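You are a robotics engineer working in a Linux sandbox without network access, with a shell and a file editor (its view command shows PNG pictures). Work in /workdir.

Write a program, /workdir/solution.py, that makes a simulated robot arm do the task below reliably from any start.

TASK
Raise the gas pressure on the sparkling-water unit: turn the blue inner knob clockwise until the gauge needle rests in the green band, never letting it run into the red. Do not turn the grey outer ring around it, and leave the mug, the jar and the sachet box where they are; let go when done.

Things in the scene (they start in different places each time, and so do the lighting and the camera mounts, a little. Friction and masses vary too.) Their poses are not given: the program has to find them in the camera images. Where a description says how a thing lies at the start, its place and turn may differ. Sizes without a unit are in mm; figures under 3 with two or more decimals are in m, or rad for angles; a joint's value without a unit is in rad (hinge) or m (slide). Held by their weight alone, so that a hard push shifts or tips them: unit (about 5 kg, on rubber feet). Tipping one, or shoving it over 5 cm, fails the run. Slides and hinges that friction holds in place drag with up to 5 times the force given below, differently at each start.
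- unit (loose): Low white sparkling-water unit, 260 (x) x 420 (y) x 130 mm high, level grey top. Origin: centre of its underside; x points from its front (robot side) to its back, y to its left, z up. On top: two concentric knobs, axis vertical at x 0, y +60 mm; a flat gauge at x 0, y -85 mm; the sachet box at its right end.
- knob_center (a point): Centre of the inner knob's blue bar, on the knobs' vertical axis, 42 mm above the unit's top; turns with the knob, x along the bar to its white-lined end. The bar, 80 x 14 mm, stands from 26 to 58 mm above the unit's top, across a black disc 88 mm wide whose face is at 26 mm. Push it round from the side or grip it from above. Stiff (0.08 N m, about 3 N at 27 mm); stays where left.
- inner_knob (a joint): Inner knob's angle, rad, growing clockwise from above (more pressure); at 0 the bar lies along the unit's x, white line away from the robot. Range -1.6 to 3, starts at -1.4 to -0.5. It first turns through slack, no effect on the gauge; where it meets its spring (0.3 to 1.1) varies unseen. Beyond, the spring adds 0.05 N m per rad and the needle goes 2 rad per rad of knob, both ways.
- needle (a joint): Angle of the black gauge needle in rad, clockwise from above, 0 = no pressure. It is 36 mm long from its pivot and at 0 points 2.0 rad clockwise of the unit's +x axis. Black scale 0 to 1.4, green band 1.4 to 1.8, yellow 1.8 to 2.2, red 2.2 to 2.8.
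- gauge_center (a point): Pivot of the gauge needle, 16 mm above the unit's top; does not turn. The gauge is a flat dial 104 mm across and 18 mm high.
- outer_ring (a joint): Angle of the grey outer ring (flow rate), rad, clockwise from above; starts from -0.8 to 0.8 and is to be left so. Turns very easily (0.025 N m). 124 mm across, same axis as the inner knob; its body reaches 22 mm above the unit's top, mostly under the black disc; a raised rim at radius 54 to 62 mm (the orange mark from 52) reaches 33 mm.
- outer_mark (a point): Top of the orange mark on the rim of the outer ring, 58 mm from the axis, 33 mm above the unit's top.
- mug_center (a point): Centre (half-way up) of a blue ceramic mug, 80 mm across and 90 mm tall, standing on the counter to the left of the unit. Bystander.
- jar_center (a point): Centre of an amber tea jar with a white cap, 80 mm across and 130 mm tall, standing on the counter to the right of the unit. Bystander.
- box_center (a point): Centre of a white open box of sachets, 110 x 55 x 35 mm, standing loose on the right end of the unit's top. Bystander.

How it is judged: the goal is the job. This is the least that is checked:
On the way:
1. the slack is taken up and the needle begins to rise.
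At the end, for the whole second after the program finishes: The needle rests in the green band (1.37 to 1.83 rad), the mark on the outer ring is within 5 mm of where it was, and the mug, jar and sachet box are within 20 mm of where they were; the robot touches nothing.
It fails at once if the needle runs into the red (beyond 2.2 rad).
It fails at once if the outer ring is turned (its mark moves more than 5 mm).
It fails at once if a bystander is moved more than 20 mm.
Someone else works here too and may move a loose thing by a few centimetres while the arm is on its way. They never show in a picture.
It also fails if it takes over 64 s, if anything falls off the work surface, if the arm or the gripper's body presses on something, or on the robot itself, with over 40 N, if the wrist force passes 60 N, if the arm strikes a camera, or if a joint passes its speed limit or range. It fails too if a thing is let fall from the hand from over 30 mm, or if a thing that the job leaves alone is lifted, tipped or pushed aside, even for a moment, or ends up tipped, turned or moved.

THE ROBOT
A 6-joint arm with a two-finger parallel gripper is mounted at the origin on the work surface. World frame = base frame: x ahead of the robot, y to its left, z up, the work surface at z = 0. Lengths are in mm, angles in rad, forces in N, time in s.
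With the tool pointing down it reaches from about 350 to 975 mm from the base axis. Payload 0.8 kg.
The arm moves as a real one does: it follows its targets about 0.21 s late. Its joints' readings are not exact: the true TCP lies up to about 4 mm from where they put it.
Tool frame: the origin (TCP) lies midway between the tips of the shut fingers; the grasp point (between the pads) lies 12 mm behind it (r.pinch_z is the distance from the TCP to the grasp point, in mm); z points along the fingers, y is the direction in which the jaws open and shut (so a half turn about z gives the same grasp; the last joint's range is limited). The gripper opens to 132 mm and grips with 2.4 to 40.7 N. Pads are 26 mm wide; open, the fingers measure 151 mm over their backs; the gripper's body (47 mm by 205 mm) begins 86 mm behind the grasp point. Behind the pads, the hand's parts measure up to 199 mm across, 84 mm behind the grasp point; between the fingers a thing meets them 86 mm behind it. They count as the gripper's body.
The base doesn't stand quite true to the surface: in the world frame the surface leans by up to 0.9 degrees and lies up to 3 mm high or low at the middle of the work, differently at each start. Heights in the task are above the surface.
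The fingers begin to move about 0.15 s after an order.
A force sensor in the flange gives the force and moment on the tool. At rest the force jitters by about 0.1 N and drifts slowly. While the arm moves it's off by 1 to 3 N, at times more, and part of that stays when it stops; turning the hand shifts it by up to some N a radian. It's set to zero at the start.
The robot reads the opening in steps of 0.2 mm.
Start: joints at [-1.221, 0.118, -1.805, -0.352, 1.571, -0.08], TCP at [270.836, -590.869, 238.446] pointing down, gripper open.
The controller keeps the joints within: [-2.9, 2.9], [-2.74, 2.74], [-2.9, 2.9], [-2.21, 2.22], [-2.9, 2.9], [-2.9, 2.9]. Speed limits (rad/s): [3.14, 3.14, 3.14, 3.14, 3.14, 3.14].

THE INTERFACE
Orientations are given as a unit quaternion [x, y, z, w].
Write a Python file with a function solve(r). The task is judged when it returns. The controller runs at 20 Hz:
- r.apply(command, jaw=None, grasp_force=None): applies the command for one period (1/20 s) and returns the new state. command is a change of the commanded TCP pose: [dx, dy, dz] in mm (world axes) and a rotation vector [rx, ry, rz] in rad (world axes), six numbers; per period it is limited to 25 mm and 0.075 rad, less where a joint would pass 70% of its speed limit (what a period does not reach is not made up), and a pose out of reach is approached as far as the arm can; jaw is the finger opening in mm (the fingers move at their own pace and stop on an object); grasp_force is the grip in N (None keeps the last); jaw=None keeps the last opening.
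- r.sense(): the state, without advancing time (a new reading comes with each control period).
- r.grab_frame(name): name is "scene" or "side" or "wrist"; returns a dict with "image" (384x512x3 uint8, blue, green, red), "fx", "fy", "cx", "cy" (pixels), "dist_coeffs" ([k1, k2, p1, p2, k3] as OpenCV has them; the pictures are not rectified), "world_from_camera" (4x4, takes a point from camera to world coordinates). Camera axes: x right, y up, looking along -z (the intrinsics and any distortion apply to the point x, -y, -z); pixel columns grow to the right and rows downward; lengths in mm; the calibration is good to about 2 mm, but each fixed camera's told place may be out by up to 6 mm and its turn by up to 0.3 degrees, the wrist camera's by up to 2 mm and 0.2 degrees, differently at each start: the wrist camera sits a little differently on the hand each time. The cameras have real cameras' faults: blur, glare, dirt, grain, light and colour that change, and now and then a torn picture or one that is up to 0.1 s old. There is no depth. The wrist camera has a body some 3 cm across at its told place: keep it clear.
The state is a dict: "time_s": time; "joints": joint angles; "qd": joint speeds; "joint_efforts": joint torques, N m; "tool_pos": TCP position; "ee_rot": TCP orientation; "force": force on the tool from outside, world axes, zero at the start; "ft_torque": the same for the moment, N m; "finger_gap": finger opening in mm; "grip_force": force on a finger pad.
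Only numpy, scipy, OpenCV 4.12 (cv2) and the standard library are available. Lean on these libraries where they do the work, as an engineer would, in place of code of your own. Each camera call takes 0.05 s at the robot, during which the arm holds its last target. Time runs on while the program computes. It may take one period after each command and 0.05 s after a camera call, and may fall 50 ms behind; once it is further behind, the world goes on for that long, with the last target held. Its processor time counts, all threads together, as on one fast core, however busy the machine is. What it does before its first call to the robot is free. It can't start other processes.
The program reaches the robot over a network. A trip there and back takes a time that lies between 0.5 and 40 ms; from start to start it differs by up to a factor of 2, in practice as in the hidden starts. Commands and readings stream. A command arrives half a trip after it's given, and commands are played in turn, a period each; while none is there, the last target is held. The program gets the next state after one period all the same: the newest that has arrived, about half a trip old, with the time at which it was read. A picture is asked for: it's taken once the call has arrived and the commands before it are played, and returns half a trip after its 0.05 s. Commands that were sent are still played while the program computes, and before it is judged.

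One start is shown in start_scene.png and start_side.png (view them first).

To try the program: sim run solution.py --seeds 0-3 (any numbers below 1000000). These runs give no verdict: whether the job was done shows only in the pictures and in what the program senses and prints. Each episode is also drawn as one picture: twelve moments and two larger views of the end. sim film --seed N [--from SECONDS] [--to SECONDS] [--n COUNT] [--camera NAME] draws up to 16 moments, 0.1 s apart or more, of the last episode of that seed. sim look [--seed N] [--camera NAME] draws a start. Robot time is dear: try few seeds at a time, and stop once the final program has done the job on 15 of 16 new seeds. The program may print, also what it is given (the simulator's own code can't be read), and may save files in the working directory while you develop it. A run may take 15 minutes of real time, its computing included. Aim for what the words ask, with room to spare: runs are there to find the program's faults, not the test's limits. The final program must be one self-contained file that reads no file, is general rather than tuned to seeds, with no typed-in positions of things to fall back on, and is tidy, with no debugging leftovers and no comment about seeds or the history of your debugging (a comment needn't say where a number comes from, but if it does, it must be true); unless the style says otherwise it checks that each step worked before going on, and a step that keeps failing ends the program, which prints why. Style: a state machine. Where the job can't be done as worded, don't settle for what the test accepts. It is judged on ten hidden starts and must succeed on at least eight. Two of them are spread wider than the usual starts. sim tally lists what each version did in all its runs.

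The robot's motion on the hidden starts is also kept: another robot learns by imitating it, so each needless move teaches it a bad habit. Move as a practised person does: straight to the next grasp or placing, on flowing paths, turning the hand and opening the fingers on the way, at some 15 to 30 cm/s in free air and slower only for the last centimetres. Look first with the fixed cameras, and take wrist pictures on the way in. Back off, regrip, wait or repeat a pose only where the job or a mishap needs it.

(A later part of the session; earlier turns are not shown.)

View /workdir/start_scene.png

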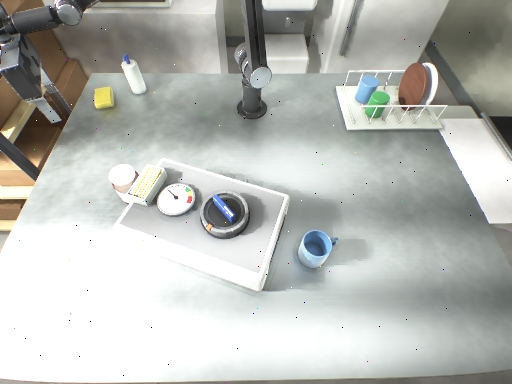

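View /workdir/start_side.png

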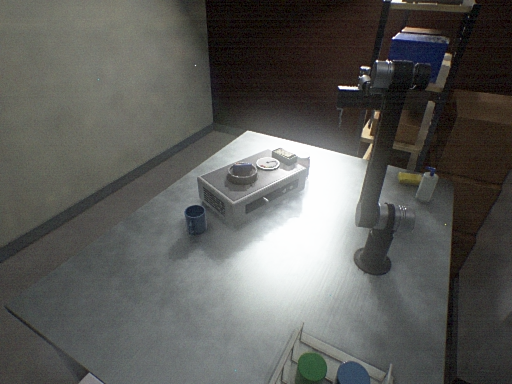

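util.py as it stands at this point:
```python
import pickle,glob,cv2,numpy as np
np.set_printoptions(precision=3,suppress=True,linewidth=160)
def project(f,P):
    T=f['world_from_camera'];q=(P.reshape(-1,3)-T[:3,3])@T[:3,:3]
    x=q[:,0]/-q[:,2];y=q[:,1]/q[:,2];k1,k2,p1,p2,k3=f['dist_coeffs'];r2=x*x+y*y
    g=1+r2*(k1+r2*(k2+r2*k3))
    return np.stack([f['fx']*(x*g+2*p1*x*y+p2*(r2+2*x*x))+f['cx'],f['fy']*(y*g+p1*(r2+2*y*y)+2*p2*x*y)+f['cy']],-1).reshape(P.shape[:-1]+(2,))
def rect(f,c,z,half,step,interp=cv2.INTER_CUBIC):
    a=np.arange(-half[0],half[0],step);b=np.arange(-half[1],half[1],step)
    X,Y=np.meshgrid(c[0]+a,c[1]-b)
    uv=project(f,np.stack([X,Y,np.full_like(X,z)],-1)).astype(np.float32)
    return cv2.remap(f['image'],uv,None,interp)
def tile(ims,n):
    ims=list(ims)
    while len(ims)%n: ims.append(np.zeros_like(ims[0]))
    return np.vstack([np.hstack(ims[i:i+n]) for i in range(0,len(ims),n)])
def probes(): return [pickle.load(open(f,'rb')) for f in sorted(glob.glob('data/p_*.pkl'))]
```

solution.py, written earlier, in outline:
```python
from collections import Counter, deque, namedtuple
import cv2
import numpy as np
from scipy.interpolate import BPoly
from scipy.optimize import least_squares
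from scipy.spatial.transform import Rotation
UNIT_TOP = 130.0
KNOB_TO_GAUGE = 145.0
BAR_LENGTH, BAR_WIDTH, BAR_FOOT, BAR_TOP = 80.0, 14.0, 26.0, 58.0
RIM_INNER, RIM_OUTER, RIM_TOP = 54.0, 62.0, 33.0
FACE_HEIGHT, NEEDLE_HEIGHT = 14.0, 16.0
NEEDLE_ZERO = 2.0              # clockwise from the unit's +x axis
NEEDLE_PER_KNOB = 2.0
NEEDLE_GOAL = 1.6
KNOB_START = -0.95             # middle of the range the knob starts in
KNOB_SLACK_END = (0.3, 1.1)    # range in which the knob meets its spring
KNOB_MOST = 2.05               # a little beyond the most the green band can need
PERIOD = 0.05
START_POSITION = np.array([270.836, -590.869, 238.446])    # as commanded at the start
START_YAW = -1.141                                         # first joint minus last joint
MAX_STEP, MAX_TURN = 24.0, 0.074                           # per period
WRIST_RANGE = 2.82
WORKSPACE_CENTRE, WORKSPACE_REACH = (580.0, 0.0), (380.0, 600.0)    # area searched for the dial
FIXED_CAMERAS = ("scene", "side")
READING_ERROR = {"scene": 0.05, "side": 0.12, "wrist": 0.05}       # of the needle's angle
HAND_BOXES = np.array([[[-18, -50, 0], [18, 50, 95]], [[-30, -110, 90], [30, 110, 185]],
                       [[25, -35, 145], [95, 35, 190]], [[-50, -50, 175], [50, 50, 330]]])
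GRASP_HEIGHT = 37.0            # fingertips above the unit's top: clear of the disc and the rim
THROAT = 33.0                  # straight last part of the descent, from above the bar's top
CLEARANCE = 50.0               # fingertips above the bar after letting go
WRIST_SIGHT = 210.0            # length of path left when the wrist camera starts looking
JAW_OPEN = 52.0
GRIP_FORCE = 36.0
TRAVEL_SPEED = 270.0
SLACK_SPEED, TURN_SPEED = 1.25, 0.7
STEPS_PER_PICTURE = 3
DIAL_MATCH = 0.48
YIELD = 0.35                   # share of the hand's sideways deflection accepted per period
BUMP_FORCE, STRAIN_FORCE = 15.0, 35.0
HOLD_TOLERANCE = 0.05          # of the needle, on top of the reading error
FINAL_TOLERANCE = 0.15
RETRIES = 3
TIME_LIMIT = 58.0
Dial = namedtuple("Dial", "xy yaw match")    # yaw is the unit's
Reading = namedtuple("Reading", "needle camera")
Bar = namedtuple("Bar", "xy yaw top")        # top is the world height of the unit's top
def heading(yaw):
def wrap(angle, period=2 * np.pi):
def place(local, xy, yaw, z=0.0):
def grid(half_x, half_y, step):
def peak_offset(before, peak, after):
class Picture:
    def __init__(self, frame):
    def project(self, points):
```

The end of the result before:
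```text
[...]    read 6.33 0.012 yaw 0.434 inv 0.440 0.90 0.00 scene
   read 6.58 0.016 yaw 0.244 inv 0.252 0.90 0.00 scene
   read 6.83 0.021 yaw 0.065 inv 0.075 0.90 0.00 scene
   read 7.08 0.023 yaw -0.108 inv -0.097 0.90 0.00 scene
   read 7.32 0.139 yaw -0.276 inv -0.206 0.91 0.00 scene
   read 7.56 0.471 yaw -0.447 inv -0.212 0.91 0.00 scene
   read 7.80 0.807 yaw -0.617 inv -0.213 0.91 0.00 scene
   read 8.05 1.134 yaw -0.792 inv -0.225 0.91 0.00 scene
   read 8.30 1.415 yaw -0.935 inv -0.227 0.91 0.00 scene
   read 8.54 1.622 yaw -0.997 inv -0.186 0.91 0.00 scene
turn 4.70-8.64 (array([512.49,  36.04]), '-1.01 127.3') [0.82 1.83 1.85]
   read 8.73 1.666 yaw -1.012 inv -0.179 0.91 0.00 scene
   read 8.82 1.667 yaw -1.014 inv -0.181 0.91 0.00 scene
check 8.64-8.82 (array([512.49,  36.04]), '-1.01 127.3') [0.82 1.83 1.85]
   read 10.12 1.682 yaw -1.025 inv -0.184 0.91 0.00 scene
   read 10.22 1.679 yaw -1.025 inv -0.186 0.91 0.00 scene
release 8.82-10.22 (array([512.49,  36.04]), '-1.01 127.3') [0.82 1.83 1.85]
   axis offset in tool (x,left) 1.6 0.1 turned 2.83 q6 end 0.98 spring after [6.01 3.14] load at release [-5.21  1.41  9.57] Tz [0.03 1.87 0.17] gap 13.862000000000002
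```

```bash
cd /workdir; cat > box.py <<'E'
from util import *
import solution as S
from scipy.spatial.transform import Rotation as R
L=pickle.load(open(sorted(glob.glob('data/r_*'))[0],'rb'))
fr=[x for x in L['frames'] if x[0]=='scene'];ims=[]
for n,f,s in [fr[i] for i in (1,3,5,7,9,12)]:
    im=cv2.convertScaleAbs(cv2.resize(f['image'],None,fx=4,fy=4,interpolation=cv2.INTER_CUBIC),alpha=1.8)
    m=R.from_quat(s['ee_rot']).as_matrix();y=np.arctan2(m[1,0],m[0,0])
    for b,c in zip(S.HAND_BOXES,[(0,255,0),(0,255,255),(0,0,255),(255,255,0)]):
        P=np.array([[b[i,0],b[j,1],b[k,2]] for i in(0,1) for j in(0,1) for k in(0,1)],float)
        uv=project(f,S.place(P,s['tool_pos'][:2],y,s['tool_pos'][2]))*4+1.5
        cv2.polylines(im,[cv2.convexHull(uv.astype(np.int32))],True,c,1)
    ims.append(im[250:850,500:1100])
cv2.imwrite('pics/w.png',tile(ims,3))
E
python3 box.py; python3 rep.py 1 s | tail -42
```

View /workdir/pics/w.png

```text
2.23 [ 438.39 -158.33  292.16] [ 3.9  10.29 -0.71  0.06] q6 -1.59 F [-4.67  5.7   1.34] [-0.01 -0.08 -0.11] 52.1 0.0
2.38 [ 450.02 -122.86  291.87] [ 3.46  9.13 -1.19  0.04] q6 -1.69 F [-6.01  5.43  2.87] [-0.03 -0.06 -0.15] 52.1 0.0
2.62 [466.72 -66.6  284.73] [ 3.99 10.52 -2.75  0.02] q6 -1.82 F [-6.26  5.57  0.96] [ 0.28 -0.08 -0.15] 52.1 0.0
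2.87 [478.83 -33.4  273.63] [ 2.16  5.7  -3.05  0.  ] q6 -1.86 F [-6.95  5.26 -0.1 ] [ 0.12 -0.11 -0.17] 52.1 0.0
3.11 [491.98   1.03 262.48] [ 1.72  3.52 -4.12  0.02] q6 -1.82 F [-9.06  4.11 -1.09] [ 0.02 -0.06 -0.17] 52.1 0.0
3.35 [506.16  21.39 248.98] [ 0.65  1.61 -4.48  0.  ] q6 -1.83 F [-8.71  2.92  0.85] [ 0.07 -0.06 -0.17] 52.1 0.0
3.60 [510.44  32.27 223.97] [ 0.06  0.1  -4.02  0.  ] q6 -1.84 F [-9.26  3.46 -0.12] [ 0.02 -0.02 -0.18] 52.1 0.0
3.85 [511.19  35.89 200.4 ] [-0.   -0.   -3.75  0.  ] q6 -1.85 F [-8.75  2.29 -0.7 ] [-0.02 -0.03 -0.16] 52.1 0.0
4.00 [513.38  35.97 190.44] [-0.   -0.   -3.47  0.  ] q6 -1.85 F [-7.11  4.19 -0.32] [ 0.   -0.08 -0.16] 52.1 0.0
4.15 [512.44  36.01 176.64] [-0.   -0.   -0.64  0.  ] q6 -1.85 F [-8.16  3.34 -0.69] [ 0.02 -0.07 -0.18] 52.1 0.0
4.30 [512.28  35.96 168.56] [0. 0. 0. 0.] q6 -1.85 F [-8.98  3.3   0.35] [-0.   -0.06 -0.18] 52.1 0.0
4.45 [512.66  35.95 165.83] [0. 0. 0. 0.] q6 -1.85 F [-8.65  3.58 -0.26] [-0.01 -0.07 -0.17] 51.6 0.0
4.60 [512.7   35.97 164.96] [0. 0. 0. 0.] q6 -1.85 F [-8.72  3.2   0.28] [-0.02 -0.07 -0.18] 28.0 0.0
4.75 [512.22  35.81 164.71] [-0.07 -0.09  0.   -0.01] q6 -1.85 F [-10.14   2.53   2.76] [ 0.02  0.81 -0.15] 13.9 36.0
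4.90 [512.23  35.79 164.69] [-0.03 -0.02  0.   -0.03] q6 -1.84 F [-10.97   2.93   3.64] [ 0.02  0.96 -0.16] 13.9 36.0
5.05 [512.19  35.79 164.68] [-0.01 -0.02  0.   -0.06] q6 -1.81 F [-12.56   3.24   3.64] [ 0.03  1.16 -0.03] 13.9 36.0
5.20 [512.08  35.75 164.68] [-0.02 -0.02  0.   -0.06] q6 -1.71 F [-14.27   3.97   6.55] [ 0.02  1.44 -0.01] 13.9 36.0
5.35 [511.87  35.73 164.64] [-0.05 -0.01  0.   -0.06] q6 -1.55 F [-14.47   5.14   6.82] [0.03 1.82 0.02] 13.9 36.0
5.50 [511.63  35.74 164.61] [-0.08 -0.01  0.   -0.06] q6 -1.38 F [-18.84   5.71   9.77] [0.05 2.28 0.02] 13.9 36.0
5.65 [511.38  35.84 164.58] [-0.08  0.01  0.   -0.06] q6 -1.19 F [-18.73   5.41  11.56] [0.04 2.75 0.05] 13.9 36.0
5.80 [511.17  35.99 164.57] [-0.08  0.03  0.   -0.06] q6 -1.00 F [-19.87   6.04  13.02] [0.05 3.2  0.05] 13.9 36.0
5.95 [510.92  36.16 164.53] [-0.07  0.05  0.   -0.05] q6 -0.82 F [-19.91   7.42  14.55] [0.04 3.32 0.04] 13.9 36.0
6.19 [510.65  36.45 164.55] [-0.08  0.08  0.   -0.07] q6 -0.58 F [-17.45   7.78  13.06] [0.04 3.31 0.06] 13.9 36.0
6.43 [510.52  36.74 164.52] [-0.06  0.09  0.   -0.06] q6 -0.38 F [-15.75   6.69  13.07] [0.04 3.2  0.08] 13.9 36.0
6.67 [510.46  37.02 164.56] [-0.04  0.1   0.   -0.06] q6 -0.20 F [-14.7    6.74  12.63] [0.04 3.08 0.09] 13.9 36.0
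6.92 [510.42  37.28 164.58] [-0.01  0.08  0.   -0.07] q6 -0.03 F [-13.52   5.2   13.5 ] [0.04 3.06 0.1 ] 13.9 36.0
7.17 [510.43  37.56 164.54] [-0.    0.09  0.   -0.07] q6 0.15 F [-12.26   4.02  12.37] [0.06 2.98 0.12] 13.9 36.0
7.42 [510.49  37.76 164.59] [ 0.01  0.08  0.   -0.06] q6 0.32 F [-11.82   4.51  11.78] [0.03 2.86 0.15] 13.9 36.0
7.66 [510.58  38.02 164.6 ] [ 0.01  0.08  0.   -0.06] q6 0.49 F [-10.79   3.18  11.32] [0.01 2.68 0.16] 13.9 36.1
7.90 [510.69  38.22 164.62] [ 0.04  0.07  0.   -0.06] q6 0.66 F [-8.33  3.63  9.24] [0.   2.46 0.17] 13.9 36.1
8.15 [510.82  38.41 164.62] [ 0.04  0.07  0.   -0.01] q6 0.83 F [-6.93  2.88  8.84] [0.03 2.18 0.21] 13.9 36.1
8.40 [510.91  38.57 164.6 ] [ 0.04  0.06  0.   -0.  ] q6 0.94 F [-5.86  1.69  7.26] [0.02 1.96 0.19] 13.9 36.2
8.64 [510.97  38.58 164.64] [ 0.04  0.02  0.   -0.  ] q6 0.98 F [-5.62  2.02  7.47] [0.02 1.87 0.19] 13.9 36.2
8.97 [510.97  38.59 164.63] [0. 0. 0. 0.] q6 0.99 F [-4.76  1.62  7.37] [0.02 1.85 0.18] 13.9 36.2
9.12 [510.84  37.88 163.49] [0. 0. 0. 0.] q6 1.00 F [-1.65 -0.5  -0.78] [0.   0.09 0.  ] 28.2 0.0
9.28 [511.04  35.44 163.59] [0.   0.   4.59 0.  ] q6 1.01 F [-0.38  0.08 -0.48] [0.   0.02 0.01] 50.2 0.0
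9.43 [507.98  36.59 162.71] [0.  0.  8.5 0. ] q6 1.00 F [-0.07 -0.48 -0.87] [-0.   -0.01 -0.01] 51.9 0.0
9.57 [506.79  37.2  175.82] [0.   0.   6.21 0.  ] q6 1.00 F [-1.32 -0.03 -2.17] [-0.01 -0.02  0.  ] 52.1 0.0
9.72 [509.27  37.49 199.18] [0.   0.   3.53 0.  ] q6 1.00 F [-0.32  0.48 -0.67] [-0.01  0.01  0.02] 52.1 0.0
9.88 [509.48  37.78 216.45] [0.   0.   0.65 0.  ] q6 1.00 F [ 0.99 -1.64 -0.4 ] [-0.    0.01 -0.03] 52.1 0.0
10.03 [510.55  38.15 228.49] [0.   0.   0.09 0.  ] q6 1.00 F [-0.41  0.61 -2.1 ] [-0.02 -0.01  0.02] 52.1 0.0
   axis offset in tool (x,left) 1.6 0.1 turned 2.83 q6 end 0.98 spring after [6.01 3.14] load at release [-5.21  1.41  9.57] Tz [0.03 1.87 0.17] gap 13.862000000000002
```

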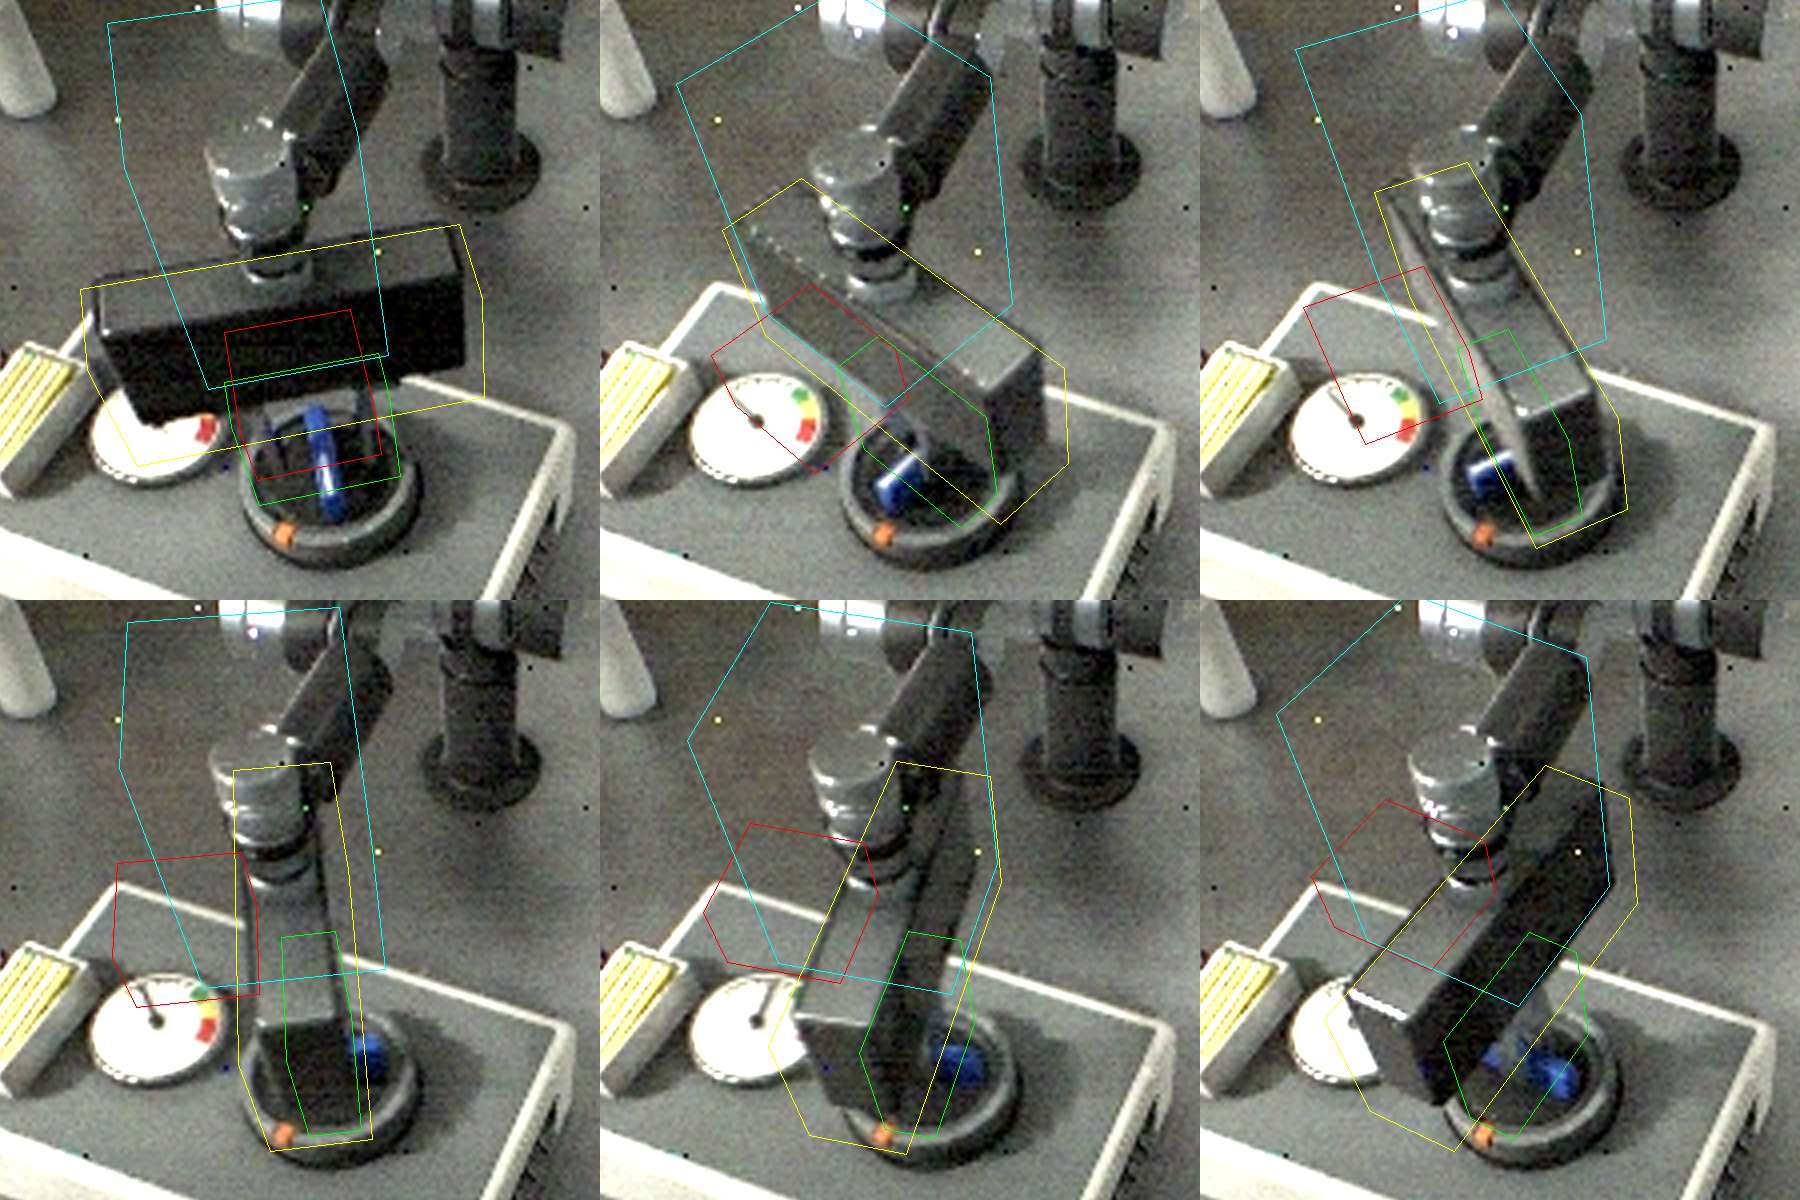

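```bash
cd /workdir; cat > cal.py <<'E'
from util import *
import solution as S,sys
from scipy.spatial.transform import Rotation as R
ims=[]
for f in sorted(glob.glob('data/r_*'))[-int(sys.argv[1]):]:
    L=pickle.load(open(f,'rb'))
    if 'end' not in L: continue
    bar=S.Bar(*[e for e in L['ev'] if e[0]=='approach'][-1][3][0])
    out=[]
    for fr in ([x[1] for x in L['frames'] if x[0]=='wrist'][-1],L['end']['wrist']):
        p=S.Picture(fr);b=S.find_bar(p,bar.xy,60);b=b and S.fit_axis(p,b);u=p.pose[:2,1]
        out.append((b,np.arctan2(u[1],u[0])))
    (a,ya),(b,yb)=out
    if a and b:
        e=complex(*(a.xy-b.xy))/(np.exp(1j*ya)-np.exp(1j*yb));print('bias x %.2f left %.2f  tops %.1f %.1f'%(e.real,e.imag,a.top,b.top))
    ims.append(L['end']['wrist']['image'])
cv2.imwrite('pics/w.png',tile(ims,4))
E
python3 cal.py 5
```

View /workdir/pics/w.png

```text
bias x -2.70 left -0.40  tops 130.5 130.0
bias x -1.64 left 0.11  tops 126.8 126.5
bias x -1.79 left -0.44  tops 129.6 129.1
bias x -2.72 left -0.37  tops 130.5 130.1
bias x -1.38 left -0.80  tops 127.5 127.0
```

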